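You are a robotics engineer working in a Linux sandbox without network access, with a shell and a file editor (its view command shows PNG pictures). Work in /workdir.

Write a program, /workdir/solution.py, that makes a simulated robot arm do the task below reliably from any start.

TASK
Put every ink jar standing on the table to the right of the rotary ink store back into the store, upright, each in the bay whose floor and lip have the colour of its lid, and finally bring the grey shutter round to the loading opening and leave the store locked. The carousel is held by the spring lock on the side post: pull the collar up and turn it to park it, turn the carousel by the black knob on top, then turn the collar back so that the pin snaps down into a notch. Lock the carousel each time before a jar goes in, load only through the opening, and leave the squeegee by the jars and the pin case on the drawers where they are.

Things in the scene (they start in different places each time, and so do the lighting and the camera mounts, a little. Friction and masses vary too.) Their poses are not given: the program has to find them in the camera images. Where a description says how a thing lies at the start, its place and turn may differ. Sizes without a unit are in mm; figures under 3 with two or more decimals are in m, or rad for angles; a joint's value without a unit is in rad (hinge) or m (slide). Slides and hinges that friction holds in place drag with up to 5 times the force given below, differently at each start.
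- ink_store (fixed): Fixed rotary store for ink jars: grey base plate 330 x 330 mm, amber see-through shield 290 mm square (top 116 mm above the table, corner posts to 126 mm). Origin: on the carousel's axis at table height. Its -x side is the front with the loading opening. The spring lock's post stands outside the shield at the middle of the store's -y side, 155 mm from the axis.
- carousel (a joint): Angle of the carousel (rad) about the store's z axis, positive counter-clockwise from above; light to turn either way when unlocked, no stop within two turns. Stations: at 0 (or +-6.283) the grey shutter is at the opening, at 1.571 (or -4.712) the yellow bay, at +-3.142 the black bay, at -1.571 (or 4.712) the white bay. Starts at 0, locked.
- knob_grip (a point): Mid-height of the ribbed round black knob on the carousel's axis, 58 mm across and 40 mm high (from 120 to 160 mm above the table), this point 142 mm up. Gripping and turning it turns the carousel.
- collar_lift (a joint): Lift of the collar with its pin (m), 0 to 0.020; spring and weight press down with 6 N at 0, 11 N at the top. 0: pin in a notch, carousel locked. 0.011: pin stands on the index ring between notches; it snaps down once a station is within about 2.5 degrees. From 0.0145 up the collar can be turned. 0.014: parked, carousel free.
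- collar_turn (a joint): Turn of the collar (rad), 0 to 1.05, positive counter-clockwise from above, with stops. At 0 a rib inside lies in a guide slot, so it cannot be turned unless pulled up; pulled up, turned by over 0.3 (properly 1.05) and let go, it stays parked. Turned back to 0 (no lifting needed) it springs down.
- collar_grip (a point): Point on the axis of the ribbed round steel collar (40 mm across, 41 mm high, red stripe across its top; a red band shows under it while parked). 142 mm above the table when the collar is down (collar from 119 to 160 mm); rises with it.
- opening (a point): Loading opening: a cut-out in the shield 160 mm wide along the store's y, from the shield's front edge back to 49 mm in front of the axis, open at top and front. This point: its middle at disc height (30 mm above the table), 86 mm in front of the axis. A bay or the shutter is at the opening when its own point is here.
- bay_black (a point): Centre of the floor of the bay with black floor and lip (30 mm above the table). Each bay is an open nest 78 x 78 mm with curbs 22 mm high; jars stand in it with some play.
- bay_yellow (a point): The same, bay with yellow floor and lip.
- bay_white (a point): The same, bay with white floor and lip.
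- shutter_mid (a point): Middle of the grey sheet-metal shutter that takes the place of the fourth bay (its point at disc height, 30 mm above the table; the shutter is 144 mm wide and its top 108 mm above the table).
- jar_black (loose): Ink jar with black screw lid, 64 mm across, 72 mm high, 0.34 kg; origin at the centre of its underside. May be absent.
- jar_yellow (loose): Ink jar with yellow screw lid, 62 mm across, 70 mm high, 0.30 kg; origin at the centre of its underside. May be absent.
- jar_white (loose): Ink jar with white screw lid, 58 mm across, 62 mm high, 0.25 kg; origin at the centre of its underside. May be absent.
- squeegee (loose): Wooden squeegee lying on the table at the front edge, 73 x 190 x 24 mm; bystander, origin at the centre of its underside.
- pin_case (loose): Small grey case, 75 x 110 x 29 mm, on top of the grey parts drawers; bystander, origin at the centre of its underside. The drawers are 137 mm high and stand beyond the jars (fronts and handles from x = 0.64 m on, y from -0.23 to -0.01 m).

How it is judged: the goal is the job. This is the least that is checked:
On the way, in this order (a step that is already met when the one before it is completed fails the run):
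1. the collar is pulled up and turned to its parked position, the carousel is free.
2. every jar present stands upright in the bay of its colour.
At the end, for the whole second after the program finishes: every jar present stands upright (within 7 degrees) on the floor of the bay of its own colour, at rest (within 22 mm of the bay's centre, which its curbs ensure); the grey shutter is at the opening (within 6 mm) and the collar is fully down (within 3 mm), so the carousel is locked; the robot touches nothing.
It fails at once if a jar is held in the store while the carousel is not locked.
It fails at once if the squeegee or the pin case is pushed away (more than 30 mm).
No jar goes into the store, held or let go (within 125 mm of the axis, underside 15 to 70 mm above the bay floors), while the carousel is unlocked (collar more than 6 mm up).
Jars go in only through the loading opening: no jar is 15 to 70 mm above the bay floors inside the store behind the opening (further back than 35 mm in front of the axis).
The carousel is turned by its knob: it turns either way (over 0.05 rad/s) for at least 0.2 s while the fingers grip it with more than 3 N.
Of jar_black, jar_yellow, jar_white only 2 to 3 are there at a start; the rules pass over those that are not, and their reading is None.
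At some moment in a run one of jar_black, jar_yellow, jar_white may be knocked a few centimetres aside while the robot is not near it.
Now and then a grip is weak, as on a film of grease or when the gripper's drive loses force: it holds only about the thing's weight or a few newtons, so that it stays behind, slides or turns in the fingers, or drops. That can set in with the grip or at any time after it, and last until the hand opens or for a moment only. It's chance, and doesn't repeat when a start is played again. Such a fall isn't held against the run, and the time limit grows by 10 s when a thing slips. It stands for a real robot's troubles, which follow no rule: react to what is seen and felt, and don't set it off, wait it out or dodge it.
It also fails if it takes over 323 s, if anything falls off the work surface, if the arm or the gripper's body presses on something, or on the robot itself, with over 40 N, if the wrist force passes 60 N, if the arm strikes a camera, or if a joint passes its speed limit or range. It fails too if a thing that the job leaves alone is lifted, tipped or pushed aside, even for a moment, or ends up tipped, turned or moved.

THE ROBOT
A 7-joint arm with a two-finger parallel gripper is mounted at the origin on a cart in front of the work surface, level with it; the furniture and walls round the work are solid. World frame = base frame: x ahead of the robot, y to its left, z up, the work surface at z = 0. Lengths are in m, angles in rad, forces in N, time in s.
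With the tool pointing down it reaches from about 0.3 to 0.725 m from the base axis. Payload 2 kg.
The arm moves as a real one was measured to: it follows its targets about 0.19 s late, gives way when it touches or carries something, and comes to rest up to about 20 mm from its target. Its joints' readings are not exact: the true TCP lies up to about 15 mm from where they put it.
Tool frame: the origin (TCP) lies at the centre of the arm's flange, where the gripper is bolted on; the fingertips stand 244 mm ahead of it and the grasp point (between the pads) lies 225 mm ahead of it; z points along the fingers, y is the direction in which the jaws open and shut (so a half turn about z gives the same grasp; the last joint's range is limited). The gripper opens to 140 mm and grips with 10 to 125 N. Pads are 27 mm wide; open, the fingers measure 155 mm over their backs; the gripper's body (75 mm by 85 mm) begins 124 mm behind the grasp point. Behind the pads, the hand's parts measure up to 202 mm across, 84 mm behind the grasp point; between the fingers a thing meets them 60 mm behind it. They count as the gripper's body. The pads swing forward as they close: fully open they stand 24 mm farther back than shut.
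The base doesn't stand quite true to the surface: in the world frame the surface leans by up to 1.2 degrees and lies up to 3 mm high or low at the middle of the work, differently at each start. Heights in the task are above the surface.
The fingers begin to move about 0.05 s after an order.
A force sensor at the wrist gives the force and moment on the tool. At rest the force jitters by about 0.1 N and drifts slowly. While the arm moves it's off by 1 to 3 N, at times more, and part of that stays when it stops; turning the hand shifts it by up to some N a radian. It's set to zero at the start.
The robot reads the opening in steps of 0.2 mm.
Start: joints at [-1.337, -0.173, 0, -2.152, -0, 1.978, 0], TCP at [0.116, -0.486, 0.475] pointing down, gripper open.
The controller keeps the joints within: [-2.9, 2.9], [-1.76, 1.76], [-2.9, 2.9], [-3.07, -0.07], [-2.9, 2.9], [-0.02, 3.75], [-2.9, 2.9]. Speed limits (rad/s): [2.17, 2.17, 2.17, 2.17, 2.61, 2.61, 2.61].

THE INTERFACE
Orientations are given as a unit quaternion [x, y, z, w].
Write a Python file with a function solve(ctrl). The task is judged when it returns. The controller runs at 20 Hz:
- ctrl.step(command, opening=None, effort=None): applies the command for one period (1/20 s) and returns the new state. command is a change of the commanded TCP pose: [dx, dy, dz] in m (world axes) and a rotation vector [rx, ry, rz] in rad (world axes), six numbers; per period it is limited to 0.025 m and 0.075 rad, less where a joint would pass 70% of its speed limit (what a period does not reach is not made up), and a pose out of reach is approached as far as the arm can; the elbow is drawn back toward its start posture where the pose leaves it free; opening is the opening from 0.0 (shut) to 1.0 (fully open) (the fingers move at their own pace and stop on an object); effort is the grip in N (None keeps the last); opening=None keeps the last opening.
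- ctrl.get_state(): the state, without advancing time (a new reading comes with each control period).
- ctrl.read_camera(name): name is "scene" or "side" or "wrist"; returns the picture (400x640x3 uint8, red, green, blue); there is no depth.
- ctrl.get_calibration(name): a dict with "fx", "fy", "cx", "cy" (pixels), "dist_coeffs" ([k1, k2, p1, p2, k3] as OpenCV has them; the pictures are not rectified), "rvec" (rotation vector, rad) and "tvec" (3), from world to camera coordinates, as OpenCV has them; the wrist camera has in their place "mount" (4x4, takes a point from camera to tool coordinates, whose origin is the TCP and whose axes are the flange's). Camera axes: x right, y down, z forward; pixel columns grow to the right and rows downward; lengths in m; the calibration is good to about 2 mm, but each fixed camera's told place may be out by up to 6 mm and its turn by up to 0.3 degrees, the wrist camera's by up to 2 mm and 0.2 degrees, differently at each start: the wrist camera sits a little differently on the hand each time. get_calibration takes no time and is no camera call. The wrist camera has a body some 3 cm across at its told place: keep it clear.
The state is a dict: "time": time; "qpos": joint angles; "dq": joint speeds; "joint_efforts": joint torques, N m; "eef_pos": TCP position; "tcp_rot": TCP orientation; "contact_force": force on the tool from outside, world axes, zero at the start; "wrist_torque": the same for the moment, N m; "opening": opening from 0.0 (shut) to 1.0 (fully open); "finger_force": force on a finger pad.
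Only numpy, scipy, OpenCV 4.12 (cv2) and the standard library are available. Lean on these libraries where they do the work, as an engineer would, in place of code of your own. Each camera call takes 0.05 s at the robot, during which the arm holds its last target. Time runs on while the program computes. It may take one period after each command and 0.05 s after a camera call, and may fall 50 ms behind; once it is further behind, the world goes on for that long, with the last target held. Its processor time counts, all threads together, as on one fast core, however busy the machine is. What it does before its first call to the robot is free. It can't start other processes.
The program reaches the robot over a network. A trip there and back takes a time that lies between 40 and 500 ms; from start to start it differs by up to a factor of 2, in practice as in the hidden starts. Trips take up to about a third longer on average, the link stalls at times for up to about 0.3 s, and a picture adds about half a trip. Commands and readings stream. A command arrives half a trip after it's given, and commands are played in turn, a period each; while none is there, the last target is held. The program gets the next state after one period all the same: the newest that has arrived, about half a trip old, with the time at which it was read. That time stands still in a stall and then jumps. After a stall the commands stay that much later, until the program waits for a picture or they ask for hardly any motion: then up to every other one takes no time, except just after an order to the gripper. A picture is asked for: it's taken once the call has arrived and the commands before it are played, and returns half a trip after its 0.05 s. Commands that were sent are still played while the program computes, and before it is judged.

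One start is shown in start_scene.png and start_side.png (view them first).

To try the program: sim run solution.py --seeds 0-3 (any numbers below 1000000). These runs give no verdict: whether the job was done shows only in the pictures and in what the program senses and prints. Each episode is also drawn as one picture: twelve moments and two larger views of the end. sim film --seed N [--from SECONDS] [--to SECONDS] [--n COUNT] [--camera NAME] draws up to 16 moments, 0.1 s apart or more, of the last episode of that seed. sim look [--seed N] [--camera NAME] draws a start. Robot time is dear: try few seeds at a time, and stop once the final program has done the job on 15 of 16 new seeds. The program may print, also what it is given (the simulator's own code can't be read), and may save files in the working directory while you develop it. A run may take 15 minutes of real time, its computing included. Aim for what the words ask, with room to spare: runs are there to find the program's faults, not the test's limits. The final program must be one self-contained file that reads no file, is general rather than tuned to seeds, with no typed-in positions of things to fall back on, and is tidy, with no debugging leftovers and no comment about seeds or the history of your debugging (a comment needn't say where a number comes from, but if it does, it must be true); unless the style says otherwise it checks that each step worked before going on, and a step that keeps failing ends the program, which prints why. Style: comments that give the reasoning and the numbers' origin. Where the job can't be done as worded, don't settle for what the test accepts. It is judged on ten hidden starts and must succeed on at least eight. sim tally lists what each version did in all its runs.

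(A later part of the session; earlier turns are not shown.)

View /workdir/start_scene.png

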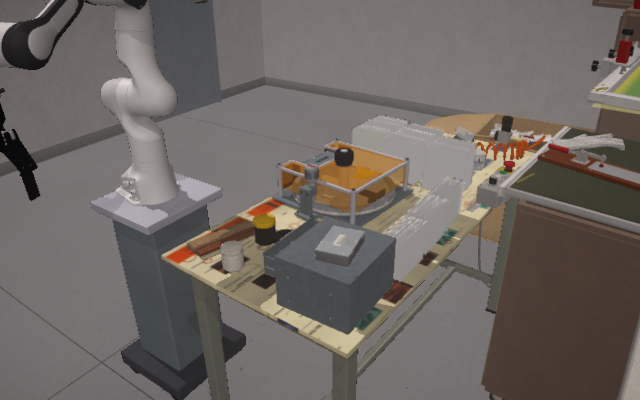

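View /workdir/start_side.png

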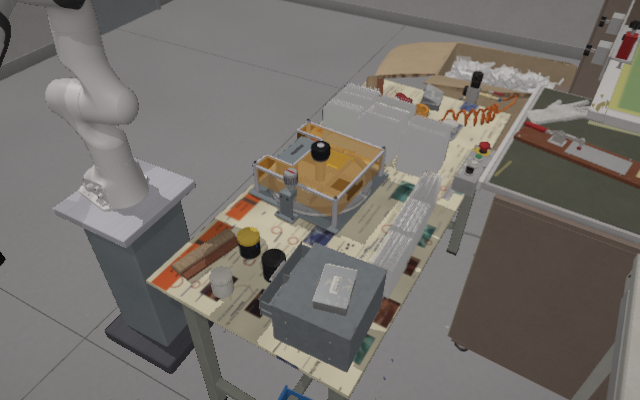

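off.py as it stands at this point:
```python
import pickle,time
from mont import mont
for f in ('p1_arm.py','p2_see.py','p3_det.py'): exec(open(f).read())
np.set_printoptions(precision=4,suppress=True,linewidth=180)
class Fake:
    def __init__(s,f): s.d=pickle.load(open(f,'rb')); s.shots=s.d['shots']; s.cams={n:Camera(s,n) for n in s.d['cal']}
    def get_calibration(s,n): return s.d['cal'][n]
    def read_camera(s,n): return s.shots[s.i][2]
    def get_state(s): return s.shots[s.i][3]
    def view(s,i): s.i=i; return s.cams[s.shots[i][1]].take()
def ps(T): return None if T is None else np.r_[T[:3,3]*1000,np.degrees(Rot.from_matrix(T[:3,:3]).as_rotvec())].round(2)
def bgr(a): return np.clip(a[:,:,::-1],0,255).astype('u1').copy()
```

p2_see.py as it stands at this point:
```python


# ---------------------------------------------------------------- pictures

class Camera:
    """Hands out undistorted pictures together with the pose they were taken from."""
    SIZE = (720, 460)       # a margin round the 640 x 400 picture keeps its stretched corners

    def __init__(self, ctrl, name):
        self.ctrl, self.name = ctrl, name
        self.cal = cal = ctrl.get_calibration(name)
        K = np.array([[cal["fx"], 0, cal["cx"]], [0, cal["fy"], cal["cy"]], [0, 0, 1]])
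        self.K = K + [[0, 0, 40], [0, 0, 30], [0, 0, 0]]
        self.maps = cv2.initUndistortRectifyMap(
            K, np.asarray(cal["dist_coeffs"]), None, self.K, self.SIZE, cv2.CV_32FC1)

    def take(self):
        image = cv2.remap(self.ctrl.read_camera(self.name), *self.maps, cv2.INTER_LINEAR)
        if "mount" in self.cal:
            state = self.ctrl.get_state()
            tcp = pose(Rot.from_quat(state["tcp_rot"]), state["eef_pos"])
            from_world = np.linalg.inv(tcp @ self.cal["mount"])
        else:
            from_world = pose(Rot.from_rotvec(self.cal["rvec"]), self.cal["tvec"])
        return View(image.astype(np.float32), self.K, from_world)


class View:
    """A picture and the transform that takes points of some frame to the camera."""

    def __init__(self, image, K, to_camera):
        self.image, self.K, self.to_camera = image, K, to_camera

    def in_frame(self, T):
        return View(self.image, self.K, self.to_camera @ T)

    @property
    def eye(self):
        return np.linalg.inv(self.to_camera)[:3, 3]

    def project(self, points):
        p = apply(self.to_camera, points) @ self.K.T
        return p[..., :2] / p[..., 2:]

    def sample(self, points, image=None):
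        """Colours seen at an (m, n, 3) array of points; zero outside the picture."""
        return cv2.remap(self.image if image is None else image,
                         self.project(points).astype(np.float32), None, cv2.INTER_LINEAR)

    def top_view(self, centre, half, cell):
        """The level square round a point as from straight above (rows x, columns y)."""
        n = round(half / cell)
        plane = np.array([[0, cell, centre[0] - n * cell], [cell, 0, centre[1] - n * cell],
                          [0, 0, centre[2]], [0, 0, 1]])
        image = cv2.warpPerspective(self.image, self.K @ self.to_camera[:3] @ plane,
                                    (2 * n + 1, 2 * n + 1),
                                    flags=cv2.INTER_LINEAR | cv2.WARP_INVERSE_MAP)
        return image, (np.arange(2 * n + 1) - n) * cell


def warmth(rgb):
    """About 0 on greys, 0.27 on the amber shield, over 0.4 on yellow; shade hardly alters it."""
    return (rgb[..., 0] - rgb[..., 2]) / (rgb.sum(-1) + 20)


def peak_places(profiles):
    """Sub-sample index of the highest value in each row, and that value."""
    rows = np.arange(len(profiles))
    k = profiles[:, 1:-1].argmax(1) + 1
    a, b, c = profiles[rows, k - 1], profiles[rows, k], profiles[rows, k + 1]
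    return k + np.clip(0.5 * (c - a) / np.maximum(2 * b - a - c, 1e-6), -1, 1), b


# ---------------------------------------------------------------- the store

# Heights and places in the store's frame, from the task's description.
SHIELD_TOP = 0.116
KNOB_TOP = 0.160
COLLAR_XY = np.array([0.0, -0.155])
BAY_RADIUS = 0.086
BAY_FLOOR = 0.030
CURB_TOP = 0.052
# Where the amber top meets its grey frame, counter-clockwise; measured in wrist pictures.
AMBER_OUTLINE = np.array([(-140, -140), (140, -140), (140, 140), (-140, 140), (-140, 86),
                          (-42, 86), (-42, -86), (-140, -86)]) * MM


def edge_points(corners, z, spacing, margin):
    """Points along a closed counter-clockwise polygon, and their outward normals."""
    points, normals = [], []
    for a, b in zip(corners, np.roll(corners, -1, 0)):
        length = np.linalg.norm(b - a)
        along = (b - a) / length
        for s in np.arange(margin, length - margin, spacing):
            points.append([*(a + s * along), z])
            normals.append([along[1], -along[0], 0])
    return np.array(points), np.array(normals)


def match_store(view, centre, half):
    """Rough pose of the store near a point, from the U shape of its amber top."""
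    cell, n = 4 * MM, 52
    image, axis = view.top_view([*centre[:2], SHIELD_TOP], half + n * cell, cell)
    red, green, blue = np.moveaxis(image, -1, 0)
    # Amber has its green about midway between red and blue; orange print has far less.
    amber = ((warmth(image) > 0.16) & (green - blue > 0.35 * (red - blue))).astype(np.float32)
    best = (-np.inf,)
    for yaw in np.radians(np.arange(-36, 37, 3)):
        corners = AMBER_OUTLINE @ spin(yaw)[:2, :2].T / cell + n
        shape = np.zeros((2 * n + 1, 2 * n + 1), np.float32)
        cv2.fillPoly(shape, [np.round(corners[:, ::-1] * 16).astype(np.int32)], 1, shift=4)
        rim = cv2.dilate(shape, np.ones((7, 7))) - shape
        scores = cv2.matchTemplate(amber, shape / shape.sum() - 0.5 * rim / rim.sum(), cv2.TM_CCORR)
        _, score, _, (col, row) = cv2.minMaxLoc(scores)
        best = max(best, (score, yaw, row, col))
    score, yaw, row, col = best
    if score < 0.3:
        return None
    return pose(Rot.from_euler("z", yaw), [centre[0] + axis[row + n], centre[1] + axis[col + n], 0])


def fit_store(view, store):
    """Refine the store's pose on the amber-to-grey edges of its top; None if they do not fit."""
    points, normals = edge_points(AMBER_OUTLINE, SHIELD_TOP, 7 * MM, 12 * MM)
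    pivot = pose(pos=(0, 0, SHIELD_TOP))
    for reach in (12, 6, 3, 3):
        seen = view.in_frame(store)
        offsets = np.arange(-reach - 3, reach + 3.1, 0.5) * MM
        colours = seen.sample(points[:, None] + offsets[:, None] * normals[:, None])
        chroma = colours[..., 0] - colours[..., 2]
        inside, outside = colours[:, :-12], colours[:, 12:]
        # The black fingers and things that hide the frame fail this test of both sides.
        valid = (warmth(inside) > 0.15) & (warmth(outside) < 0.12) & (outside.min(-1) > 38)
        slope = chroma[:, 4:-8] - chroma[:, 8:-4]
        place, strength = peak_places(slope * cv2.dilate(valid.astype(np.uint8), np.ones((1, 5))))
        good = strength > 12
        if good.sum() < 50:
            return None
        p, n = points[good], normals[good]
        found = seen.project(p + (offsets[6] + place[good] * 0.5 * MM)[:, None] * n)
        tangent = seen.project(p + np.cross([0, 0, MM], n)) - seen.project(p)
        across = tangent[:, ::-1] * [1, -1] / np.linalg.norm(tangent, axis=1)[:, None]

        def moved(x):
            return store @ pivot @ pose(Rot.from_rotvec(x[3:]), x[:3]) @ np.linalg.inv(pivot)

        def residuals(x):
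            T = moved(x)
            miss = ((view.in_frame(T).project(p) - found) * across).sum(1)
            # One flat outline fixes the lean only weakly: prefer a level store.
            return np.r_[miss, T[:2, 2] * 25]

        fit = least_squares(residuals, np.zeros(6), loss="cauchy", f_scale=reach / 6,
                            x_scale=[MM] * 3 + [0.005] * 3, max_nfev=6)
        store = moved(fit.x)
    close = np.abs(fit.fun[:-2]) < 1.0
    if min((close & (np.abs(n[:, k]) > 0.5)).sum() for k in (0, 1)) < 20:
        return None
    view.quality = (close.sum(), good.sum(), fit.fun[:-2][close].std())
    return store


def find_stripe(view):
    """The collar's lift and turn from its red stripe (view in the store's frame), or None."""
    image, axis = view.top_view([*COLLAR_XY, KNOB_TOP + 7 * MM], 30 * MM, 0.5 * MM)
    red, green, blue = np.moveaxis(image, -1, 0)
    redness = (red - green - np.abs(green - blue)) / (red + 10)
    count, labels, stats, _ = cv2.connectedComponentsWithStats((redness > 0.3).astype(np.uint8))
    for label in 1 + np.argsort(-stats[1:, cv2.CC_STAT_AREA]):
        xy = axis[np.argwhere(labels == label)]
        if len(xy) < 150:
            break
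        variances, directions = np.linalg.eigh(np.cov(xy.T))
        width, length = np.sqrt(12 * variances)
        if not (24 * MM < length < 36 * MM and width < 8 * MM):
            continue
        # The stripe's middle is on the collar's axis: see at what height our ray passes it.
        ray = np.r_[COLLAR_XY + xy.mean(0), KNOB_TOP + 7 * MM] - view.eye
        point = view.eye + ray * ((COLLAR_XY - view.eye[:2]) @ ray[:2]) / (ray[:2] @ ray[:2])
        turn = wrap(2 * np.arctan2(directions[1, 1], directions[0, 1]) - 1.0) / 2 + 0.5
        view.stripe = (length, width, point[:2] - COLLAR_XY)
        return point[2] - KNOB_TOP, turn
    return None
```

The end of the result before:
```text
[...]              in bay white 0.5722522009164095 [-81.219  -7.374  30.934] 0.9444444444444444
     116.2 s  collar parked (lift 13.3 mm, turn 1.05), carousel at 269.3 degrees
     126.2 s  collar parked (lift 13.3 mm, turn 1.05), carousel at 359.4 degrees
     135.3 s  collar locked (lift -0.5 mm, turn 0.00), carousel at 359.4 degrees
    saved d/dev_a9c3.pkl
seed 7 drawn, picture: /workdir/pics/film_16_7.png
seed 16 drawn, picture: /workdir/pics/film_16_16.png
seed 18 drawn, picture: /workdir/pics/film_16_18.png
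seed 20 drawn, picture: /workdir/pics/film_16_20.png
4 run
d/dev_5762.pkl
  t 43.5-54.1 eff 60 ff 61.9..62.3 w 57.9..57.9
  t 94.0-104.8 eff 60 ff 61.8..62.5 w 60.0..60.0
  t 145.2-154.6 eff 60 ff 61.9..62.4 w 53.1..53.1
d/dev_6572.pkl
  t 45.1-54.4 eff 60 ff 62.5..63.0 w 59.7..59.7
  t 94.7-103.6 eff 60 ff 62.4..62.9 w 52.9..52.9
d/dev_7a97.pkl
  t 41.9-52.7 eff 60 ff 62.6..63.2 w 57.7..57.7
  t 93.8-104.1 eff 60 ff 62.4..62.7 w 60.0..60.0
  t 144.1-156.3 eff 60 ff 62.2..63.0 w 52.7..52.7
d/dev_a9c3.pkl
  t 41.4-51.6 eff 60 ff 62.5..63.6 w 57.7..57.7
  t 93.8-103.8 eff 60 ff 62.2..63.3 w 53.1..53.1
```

```bash
cd /workdir; python3 -c "
from off import *
out=[]
for n in ('7a97','5762','6572'):
  F=Fake(f'd/dev_{n}.pkl')
  k=[i for i,s in enumerate(F.shots) if s[3]['opening']<.5]
  print(k)
  for a in k[::3][-2:]:
    out+=[bgr(F.shots[j][2][20:340,130:450]) for j in (a,a+1,a+3)]
mont(out,'m.png',6)
"
```

View /workdir/m.png

View /workdir/pics/film_16_18.png

```text
[8, 9, 10, 17, 18, 19, 27, 28, 29]
[8, 9, 10, 17, 18, 19, 26, 27, 28]
[8, 9, 10, 17, 18, 19]
```

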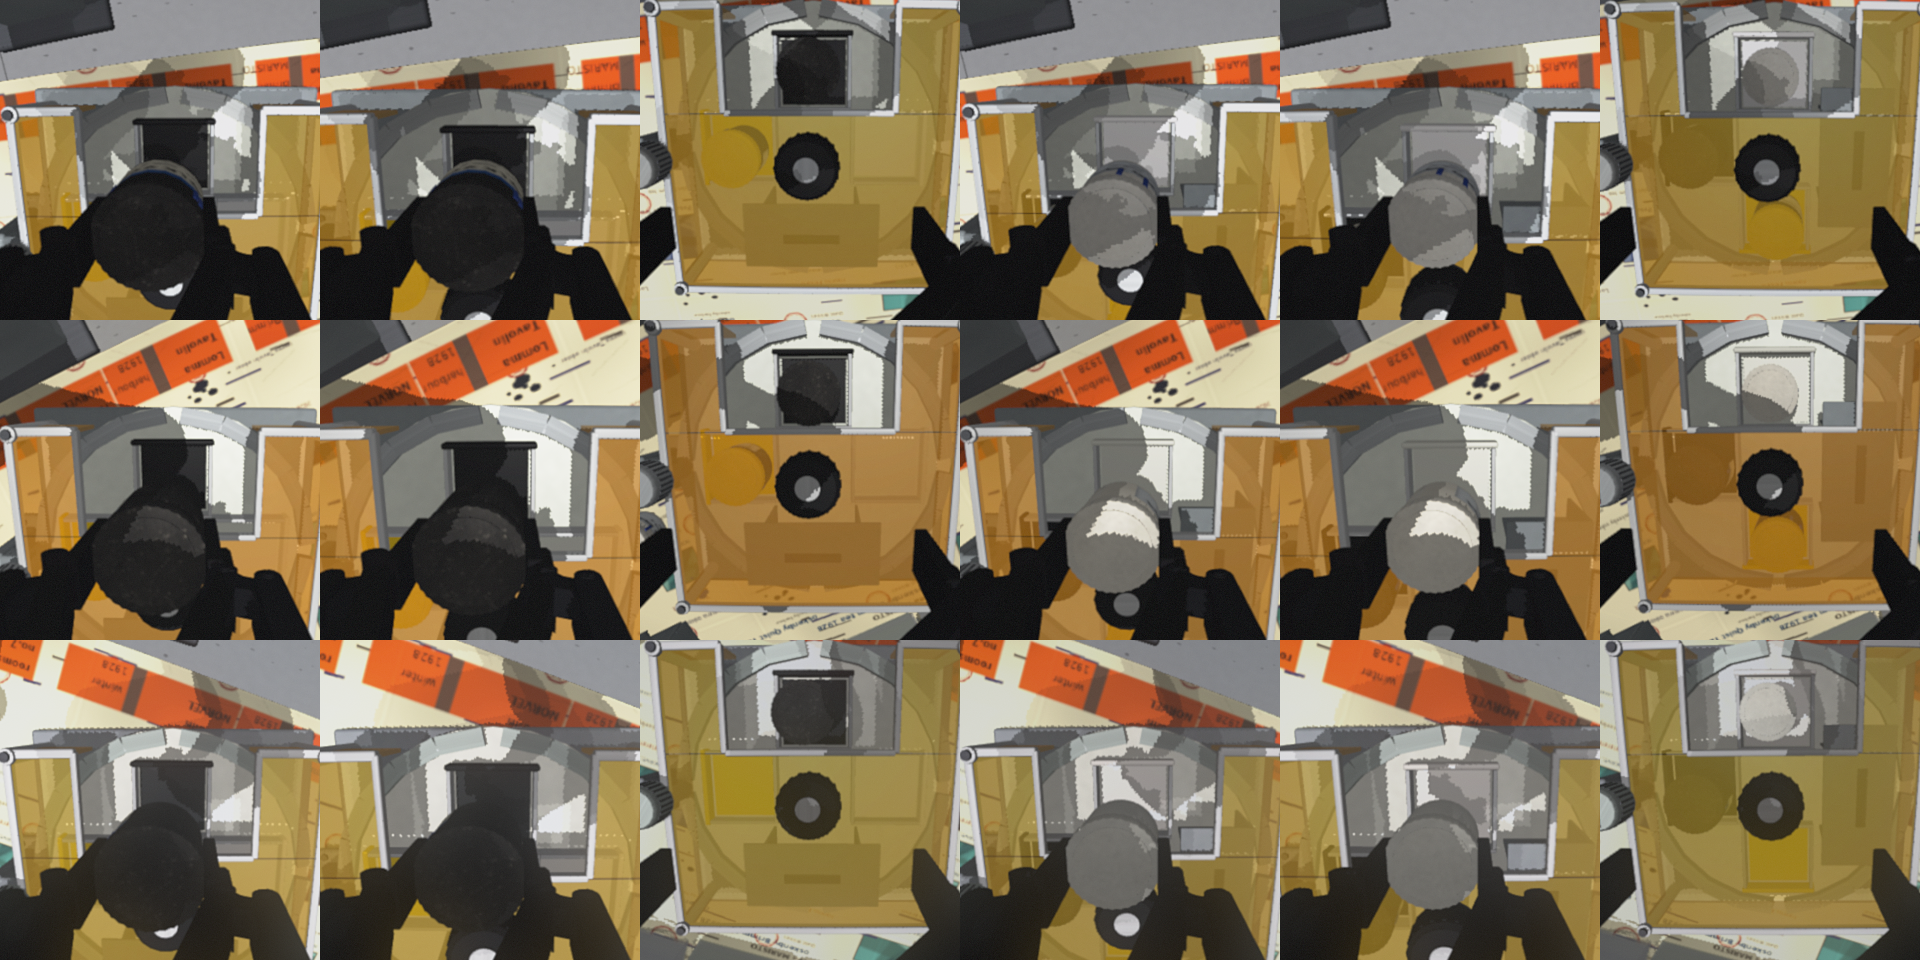

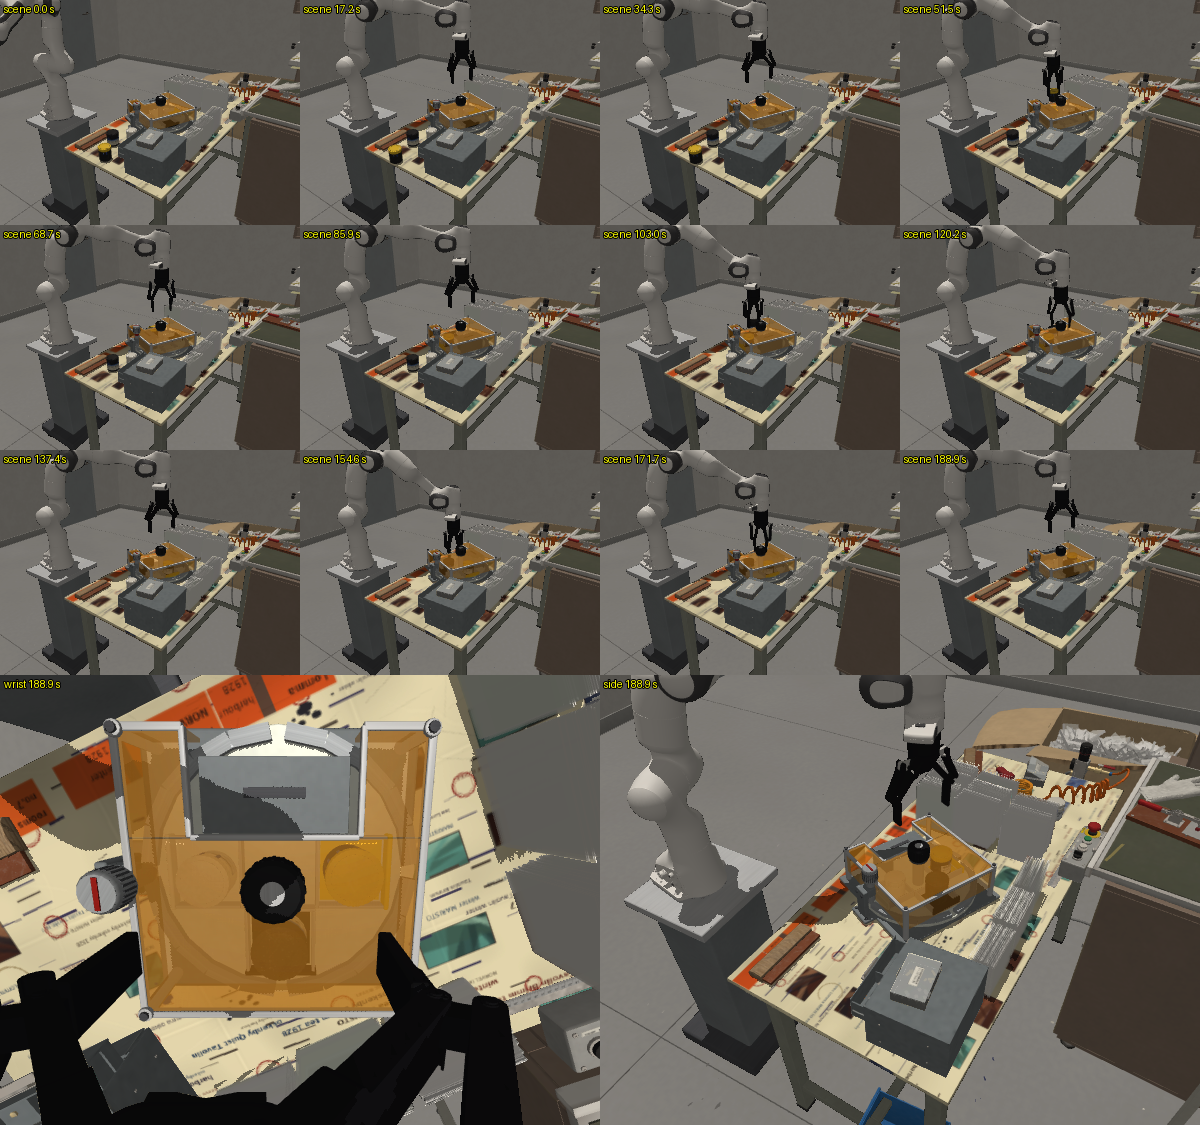

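```bash
cd /workdir; cat > t_ring.py <<'E'
from off import *
import glob
RAD={'yellow':.02995,'black':.03075,'white':.0282}
def ring_scores(image,radius):
    gx=cv2.Sobel(image,cv2.CV_32F,0,1,scale=1/8); gy=cv2.Sobel(image,cv2.CV_32F,1,0,scale=1/8)
    a=(gx*gx-gy*gy).mean(-1); b=(2*gx*gy).mean(-1); m=(gx*gx+gy*gy).mean(-1)+M0**2
    n=int(radius)+3; X,Y=np.mgrid[-n:n+1,-n:n+1]; r=np.hypot(X,Y); w=np.maximum(1-np.abs(r-radius)/1.2,0); w/=w.sum(); th=np.arctan2(Y,X)
    return cv2.filter2D(a/m,-1,w*np.cos(2*th))+cv2.filter2D(b/m,-1,w*np.sin(2*th))
for M0 in (.5,1.):
 print(M0)
 for f in sorted(glob.glob('d/dev*')):
  F=Fake(f); S=match_store(F.view(0),(.5,0),.45); res=[]; held=set()
  for i,s in enumerate(F.shots):
    if s[1]!='wrist': continue
    g=pose(Rot.from_quat(s[3]['tcp_rot']),s[3]['eef_pos'])@TCP_TO_GRASP
    if np.linalg.norm(g[:2,3]-S[:2,3])>.06 or g[2,3]<.245: continue
    v=F.view(i); T=fit_store(v,match_store(v,S[:3,3],.08)); w=v.in_frame(T); k=int(round(find_carousel_angle(w)/np.pi*2))%4
    if k==0: continue
    c=list(STATIONS)[k]; full=F.shots[i-1][3]['opening']<.5
    sc=[]
    for dz in (0,.01,.022):
      im,ax=w.top_view((-.086,0,.03+JARS[c][1]+dz),.05,.001); R=ring_scores(im,RAD[c]/.001)[38:-38,38:-38]; sc.append(R.max())
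      if dz==0: p=np.array(np.unravel_index(R.argmax(),R.shape))-12
    if full: held.add(c)
    res.append('%s%s %.2f/%.2f/%.2f%s'%(c[0],'+' if c in held else '-',*sc,p if c in held else ''))
  print(f,' | '.join(res))
E
python3 t_ring.py
```

```text
0.5
d/dev_5762.pkl y- 0.42/0.42/0.48 | y- 0.46/0.43/0.47 | y+ 0.79/0.78/0.70[ 5 -2] | y+ 0.78/0.79/0.72[ 5 -2] | b- 0.46/0.50/0.51 | b- 0.46/0.50/0.52 | b+ 0.68/0.71/0.66[ 5 -1] | b+ 0.69/0.72/0.67[ 4 -1] | w- 0.43/0.44/0.41 | w- 0.41/0.41/0.39 | w+ 0.73/0.76/0.73[ 7 -2] | w+ 0.73/0.76/0.70[ 7 -2]
d/dev_6572.pkl b- 0.50/0.52/0.54 | b- 0.50/0.51/0.54 | b+ 0.64/0.59/0.56[ 3 -7] | b+ 0.64/0.57/0.54[ 3 -7] | w- 0.44/0.48/0.51 | w- 0.48/0.49/0.52 | w+ 0.73/0.65/0.64[ 2 -4] | w+ 0.75/0.66/0.64[ 2 -4]
d/dev_7a97.pkl y- 0.41/0.48/0.54 | y- 0.42/0.46/0.51 | y+ 0.79/0.77/0.67[ 3 -4] | y+ 0.77/0.77/0.68[ 3 -4] | b- 0.45/0.49/0.52 | b- 0.46/0.48/0.54 | b+ 0.60/0.67/0.59[2 0] | b+ 0.63/0.62/0.56[2 0] | w- 0.43/0.45/0.43 | w- 0.45/0.46/0.45 | w+ 0.75/0.77/0.69[5 1] | w+ 0.73/0.76/0.69[5 0]
d/dev_a9c3.pkl y- 0.43/0.50/0.53 | y- 0.44/0.49/0.54 | y+ 0.89/0.87/0.74[ 2 -3] | y+ 0.91/0.88/0.77[ 2 -2] | w- 0.41/0.40/0.39 | w- 0.46/0.44/0.41 | w+ 0.90/0.86/0.70[ 4 -8] | w+ 0.89/0.85/0.69[ 4 -8]
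1.0
d/dev_5762.pkl y- 0.40/0.42/0.47 | y- 0.44/0.41/0.46 | y+ 0.77/0.77/0.68[ 5 -2] | y+ 0.76/0.77/0.70[ 5 -2] | b- 0.44/0.49/0.50 | b- 0.45/0.49/0.50 | b+ 0.65/0.68/0.63[ 5 -1] | b+ 0.64/0.68/0.65[ 5 -1] | w- 0.42/0.43/0.40 | w- 0.40/0.39/0.38 | w+ 0.69/0.73/0.69[ 7 -2] | w+ 0.69/0.73/0.66[ 7 -2]
d/dev_6572.pkl b- 0.47/0.50/0.52 | b- 0.46/0.47/0.51 | b+ 0.61/0.57/0.52[ 3 -7] | b+ 0.61/0.55/0.53[ 3 -7] | w- 0.44/0.47/0.51 | w- 0.47/0.49/0.51 | w+ 0.72/0.62/0.63[ 2 -4] | w+ 0.73/0.63/0.62[ 2 -4]
d/dev_7a97.pkl y- 0.38/0.46/0.52 | y- 0.40/0.43/0.50 | y+ 0.76/0.75/0.65[ 3 -4] | y+ 0.75/0.75/0.65[ 3 -4] | b- 0.44/0.47/0.51 | b- 0.44/0.48/0.50 | b+ 0.55/0.62/0.56[ 2 -1] | b+ 0.59/0.59/0.53[2 0] | w- 0.41/0.43/0.42 | w- 0.43/0.43/0.43 | w+ 0.73/0.76/0.66[5 1] | w+ 0.72/0.74/0.66[5 0]
d/dev_a9c3.pkl y- 0.40/0.47/0.51 | y- 0.41/0.46/0.51 | y+ 0.89/0.86/0.72[ 2 -3] | y+ 0.90/0.88/0.75[ 2 -2] | w- 0.39/0.38/0.38 | w- 0.43/0.41/0.40 | w+ 0.89/0.85/0.66[ 4 -8] | w+ 0.88/0.85/0.65[ 4 -8]
```

```bash
cd /workdir; cat > t_hand.py <<'E'
from off import *
import glob
exec(open('t_ring.py').read().split('for M0')[0]); M0=.7
for f in sorted(glob.glob('d/dev*')):
  F=Fake(f); S=match_store(F.view(0),(.5,0),.45); v=F.view(2); S=fit_store(v,match_store(v,S[:3,3],.08)); print(f,ps(S))
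  for i,s in enumerate(F.shots):
    if s[1]!='wrist' or s[3]['opening']>.5: continue
    g=pose(Rot.from_quat(s[3]['tcp_rot']),s[3]['eef_pos'])@TCP_TO_GRASP
    w=s[3]['opening']*140; c='white' if w<55 else 'yellow' if w<59 else 'black'
    v=F.view(i); T=fit_store(v,S)
    h=v.in_frame(g@pose(Rot.from_euler('x',np.pi))); z=JARS[c][1]-.05+(.004 if c!='white' else 0)
    im,ax=h.top_view((0,0,z),.05,.0005); R=ring_scores(im,RAD[c]/.0005)[76:-76,76:-76]; p=(np.array(np.unravel_index(R.argmax(),R.shape))-24)/2
    print('  ',i,c,ps(T),np.array(getattr(v,'quality',0)).round(2),'grasp in store',None if T is None else ps(np.linalg.inv(T)@g@pose(Rot.from_euler('x',np.pi))),'lid',p,R.max().round(2))
E
python3 t_hand.py
```

```text
d/dev_5762.pkl [583.39 261.57  14.83   0.13  -2.64 -27.87]
   8 yellow [583.53 260.51  16.6    0.27  -2.34 -28.07] [90.   90.    0.18] grasp in store [-86.91  -0.62 234.81  -0.04  -0.35   0.08] lid [-0.5  1. ] 0.86
   9 yellow None 0 grasp in store None lid [-0.5  0.5] 0.86
   10 yellow None 0 grasp in store None lid [-0.5  0.5] 0.88
   17 black [583.7  260.47  16.7    0.24  -2.42 -28.07] [89.   90.    0.17] grasp in store [-85.99  -0.76 234.06  -0.07  -0.28   0.15] lid [0.5 0.5] 0.64
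   18 black None 0 grasp in store None lid [0.5 0. ] 0.58
   19 black None 0 grasp in store None lid [0.5 0. ] 0.74
   26 white [584.62 258.91  16.97   0.2   -2.41 -28.22] [91.   91.    0.17] grasp in store [-86.12  -1.15 235.76   0.06  -0.26   0.17] lid [-2.   1.5] 0.78
   27 white None 0 grasp in store None lid [-2.  1.] 0.79
   28 white None 0 grasp in store None lid [-2.  1.] 0.79
d/dev_6572.pkl [564.99 256.92  13.48  -0.73  -1.24  15.51]
   8 black [567.27 251.56  15.42  -0.97  -1.19  15.37] [89.   89.    0.17] grasp in store [-87.64   0.77 235.43   0.17  -0.23   0.01] lid [0.  0.5] 0.52
   9 black None 0 grasp in store None lid [0.  0.5] 0.51
   10 black None 0 grasp in store None lid [0.  0.5] 0.57
   17 white [566.53 253.39  15.31  -0.95  -1.19  15.47] [91.   91.    0.14] grasp in store [-86.3   -0.61 235.7    0.01  -0.34  -0.  ] lid [-3.5  1. ] 0.67
   18 white None 0 grasp in store None lid [-4.   0.5] 0.67
   19 white None 0 grasp in store None lid [-4.   1.5] 0.62
d/dev_7a97.pkl [543.77 326.7   16.67   1.06  -2.24 -10.85]
   8 yellow [543.84 325.88  18.13   0.88  -2.   -10.95] [90.   91.    0.15] grasp in store [-83.92  -0.68 236.91   0.17  -0.35  -0.01] lid [-8.  1.] 0.71
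   9 yellow None 0 grasp in store None lid [-8.  1.] 0.73
   10 yellow None 0 grasp in store None lid [-8.  1.] 0.77
   17 black [541.84 329.14  18.16   0.79  -2.06 -10.61] [91.   91.    0.17] grasp in store [-85.43  -3.55 235.03   0.31  -0.23  -0.22] lid [-1.  -0.5] 0.69
   18 black None 0 grasp in store None lid [-1.  -0.5] 0.67
   19 black None 0 grasp in store None lid [-1.  -0.5] 0.75
   27 white [542.08 328.58  18.02   0.81  -2.02 -10.67] [93.   93.    0.16] grasp in store [-83.23  -3.58 237.18   0.24  -0.37  -0.22] lid [-4.  3.] 0.53
   28 white None 0 grasp in store None lid [-4.  3.] 0.51
   29 white None 0 grasp in store None lid [-4.  3.] 0.47
d/dev_a9c3.pkl [577.46 225.38  11.16  -1.7   -2.26  19.69]
   8 yellow [575.09 230.03  12.42  -1.53  -2.08  19.97] [90.   90.    0.19] grasp in store [-84.55  -1.61 238.66   0.12  -0.45  -0.35] lid [-3.   0.5] 0.79
   9 yellow None 0 grasp in store None lid [-3.   0.5] 0.78
   10 yellow None 0 grasp in store None lid [-3.   0.5] 0.8
   17 white [576.88 225.47  12.7   -1.64  -2.07  19.61] [90.   90.    0.19] grasp in store [-87.39   0.6  235.99   0.04  -0.28  -0.02] lid [0.  0.5] 0.72
   18 white None 0 grasp in store None lid [0.5 0.5] 0.75
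   19 white None 0 grasp in store None lid [0.5 1. ] 0.66
```

```bash
cd /workdir; python3 - <<'E'
s=open('p2_see.py').read()
s=s.replace("SHIELD_TOP, 7 * MM, 12 * MM)","SHIELD_TOP, 4 * MM, 8 * MM)").replace("for k in (0, 1)) < 20","for k in (0, 1)) < 12")
s=s.replace("""            # One flat outline fixes the lean only weakly: prefer a level store.
            return np.r_[miss, T[:2, 2] * 25]""","""            # Part of a flat outline fixes the lean only weakly: stay near the lean given.
            return np.r_[miss, (T[:2, 2] - lean) * 50]""").replace("    pivot = pose(pos=(0, 0, SHIELD_TOP))\n","    pivot, lean = pose(pos=(0, 0, SHIELD_TOP)), store[:2, 2]\n")
open('p2_see.py','w').write(s)
E
python3 t_hand.py
```

```text
d/dev_5762.pkl [583.4  261.53  14.8    0.12  -2.64 -27.87]
   8 yellow [583.54 260.4   16.6    0.2   -2.35 -28.08] [164.   165.     0.18] grasp in store [-86.87  -0.82 234.85   0.03  -0.32   0.09] lid [-0.5  1. ] 0.86
   9 yellow [582.56 262.31  16.38   0.43  -2.31 -27.94] [142.   142.     0.15] grasp in store [-84.23  -0.78 182.31  -0.15  -0.27  -0.15] lid [-0.5  0.5] 0.86
   10 yellow [581.65 264.23  16.37   0.72  -2.35 -27.78] [135.   135.     0.22] grasp in store [-84.17  -1.5  113.98  -0.57  -0.16  -0.11] lid [-0.5  0.5] 0.88
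   17 black [583.7  260.45  16.7    0.23  -2.42 -28.07] [163.   164.     0.18] grasp in store [-85.98  -0.81 234.07  -0.05  -0.27   0.16] lid [0.5 0.5] 0.64
   18 black [582.59 262.25  16.35   0.38  -2.3  -27.93] [142.   142.     0.17] grasp in store [-83.73  -1.22 181.62  -0.12  -0.33  -0.12] lid [0.5 0. ] 0.58
   19 black [581.62 264.02  16.     0.72  -2.34 -27.77] [132.   132.     0.19] grasp in store [-83.42  -1.31 114.61  -0.52  -0.27  -0.27] lid [0.5 0. ] 0.74
   26 white [584.63 258.9   16.99   0.19  -2.41 -28.21] [167.   167.     0.16] grasp in store [-86.11  -1.15 235.74   0.06  -0.26   0.16] lid [-2.   1.5] 0.78
   27 white [582.26 262.9   16.32   0.4   -2.27 -27.86] [146.   146.     0.16] grasp in store [-82.97  -1.19 183.12  -0.17  -0.33  -0.37] lid [-2.  1.] 0.79
   28 white [581.39 264.54  15.88   0.71  -2.29 -27.72] [142.   142.     0.19] grasp in store [-81.41  -2.64 114.69  -0.63  -0.24  -0.27] lid [-2.  1.] 0.79
d/dev_6572.pkl [564.97 256.94  13.47  -0.72  -1.22  15.51]
   8 black [567.32 251.55  15.37  -0.98  -1.21  15.37] [162.   162.     0.17] grasp in store [-87.64   0.72 235.5    0.19  -0.22   0.01] lid [0.  0.5] 0.52
   9 black [565.63 254.1   14.83  -0.78  -1.02  15.52] [141.   141.     0.16] grasp in store [-85.36  -2.18 183.22  -0.14  -0.26  -0.17] lid [0.  0.5] 0.51
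   10 black [564.94 255.52  14.52  -0.55  -1.04  15.6 ] [132.   133.     0.17] grasp in store [-85.    -4.65 115.88  -0.5   -0.08  -0.38] lid [0.  0.5] 0.57
   17 white [566.57 253.36  15.28  -0.97  -1.2   15.46] [168.   168.     0.15] grasp in store [-86.29  -0.69 235.74   0.03  -0.33   0.01] lid [-3.5  1. ] 0.67
   18 white [565.27 254.93  14.93  -0.72  -1.05  15.57] [146.   148.     0.15] grasp in store [-84.31  -2.17 183.49  -0.26  -0.3   -0.2 ] lid [-4.   0.5] 0.67
   19 white [564.89 256.78  14.98  -0.55  -1.1   15.7 ] [139.  139.    0.2] grasp in store [-84.36  -3.42 115.63  -0.47  -0.11  -0.27] lid [-4.   1.5] 0.62
d/dev_7a97.pkl [543.78 326.65  16.62   1.04  -2.21 -10.87]
   8 yellow [543.86 325.88  18.12   0.88  -2.01 -10.96] [166.   167.     0.16] grasp in store [-83.9   -0.68 236.94   0.16  -0.34   0.01] lid [-8.  1.] 0.71
   9 yellow [542.34 327.98  17.86   1.06  -1.95 -10.76] [145.   145.     0.15] grasp in store [-81.66  -1.76 184.44  -0.1   -0.28  -0.36] lid [-8.  1.] 0.73
   10 yellow [540.02 330.77  17.28   1.28  -1.9  -10.51] [139.   140.     0.21] grasp in store [-79.65  -3.44 116.98  -0.4   -0.2   -0.46] lid [-8.  1.] 0.77
   17 black [541.85 329.16  18.14   0.81  -2.08 -10.61] [167.   167.     0.18] grasp in store [-85.39  -3.49 235.07   0.28  -0.21  -0.21] lid [-1.  -0.5] 0.69
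   18 black [542.25 328.12  17.94   1.11  -1.94 -10.77] [135.   135.     0.17] grasp in store [-87.75   1.36 182.04  -0.31  -0.36   0.14] lid [-1.  -0.5] 0.67
   19 black [540.91 329.97  17.94   1.34  -1.97 -10.6 ] [136.   136.     0.21] grasp in store [-86.83  -0.21 113.91  -0.66  -0.18   0.14] lid [-1.  -0.5] 0.75
   27 white [542.13 328.55  18.01   0.8   -2.05 -10.67] [171.   171.     0.17] grasp in store [-83.18  -3.58 237.23   0.24  -0.34  -0.22] lid [-4.  3.] 0.53
   28 white [542.05 328.28  17.91   1.06  -1.94 -10.74] [143.   145.     0.19] grasp in store [-85.82   1.8  183.11  -0.16  -0.21   0.07] lid [-4.  3.] 0.51
   29 white [540.47 330.03  17.35   1.28  -1.91 -10.58] [139.   139.     0.18] grasp in store [-84.44  -1.36 115.58  -0.58  -0.04   0.02] lid [-4.  3.] 0.47
d/dev_a9c3.pkl [577.44 225.31  11.17  -1.74  -2.24  19.68]
   8 yellow [575.18 230.    12.38  -1.56  -2.1   19.96] [166.   167.     0.19] grasp in store [-84.54  -1.73 238.73   0.16  -0.43  -0.34] lid [-3.   0.5] 0.79
   9 yellow [575.65 228.77  12.66  -1.28  -2.04  19.75] [137.   137.     0.17] grasp in store [-84.79   1.3  182.11  -0.19   0.02   0.14] lid [-3.   0.5] 0.78
   10 yellow [574.07 230.48  11.82  -1.07  -1.93  19.87] [136.   137.     0.18] grasp in store [-84.32   0.41 117.06  -0.5   -0.13   0.14] lid [-3.   0.5] 0.8
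   17 white [577.01 225.48  12.67  -1.67  -2.12  19.61] [164.   164.     0.18] grasp in store [-87.31   0.49 236.09   0.07  -0.23  -0.02] lid [0.  0.5] 0.72
   18 white [575.36 228.78  12.36  -1.31  -2.01  19.76] [142.   142.     0.21] grasp in store [-86.04  -2.46 183.38  -0.3   -0.11  -0.1 ] lid [0.5 0.5] 0.75
   19 white [574.39 229.95  11.76  -1.12  -1.92  19.85] [137.  137.    0.2] grasp in store [-86.35  -4.83 115.36  -0.63   0.06  -0.32] lid [0.5 1. ] 0.66
```

```bash
cd /workdir; cat > t_w.py <<'E'
from off import *
out=[]
for n,i,g in (('7a97',26,(466.5,-134.5,70)),('6572',16,(445.5,-28,78)),('5762',25,(557,7,74.5)),('a9c3',16,(446.4,-218.8,76.6))):
  F=Fake(f'd/dev_{n}.pkl'); v=F.view(i); g=np.array(g)/1000
  im,_=v.top_view(g,.045,.0002); o=bgr(im); cv2.circle(o,(225,225),141,(0,0,255)); out.append(o)
  c=(im[...,0]+im[...,1])/2-im[...,2]; out.append(bgr(np.dstack([c/(im.mean(-1)+15)*900+60]*3)))
  print(fit_lid(v,'white',g))
mont(out,'m.png',4)
E
python3 t_w.py
```

View /workdir/m.png

```text
(array([ 0.4666, -0.1346,  0.0752]), np.float64(0.75))
(array([ 0.4455, -0.028 ,  0.0778]), np.float64(0.7777777777777778))
(array([0.557 , 0.0072, 0.0745]), np.float64(0.875))
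(array([ 0.4464, -0.2188,  0.0766]), np.float64(0.9166666666666666))
```

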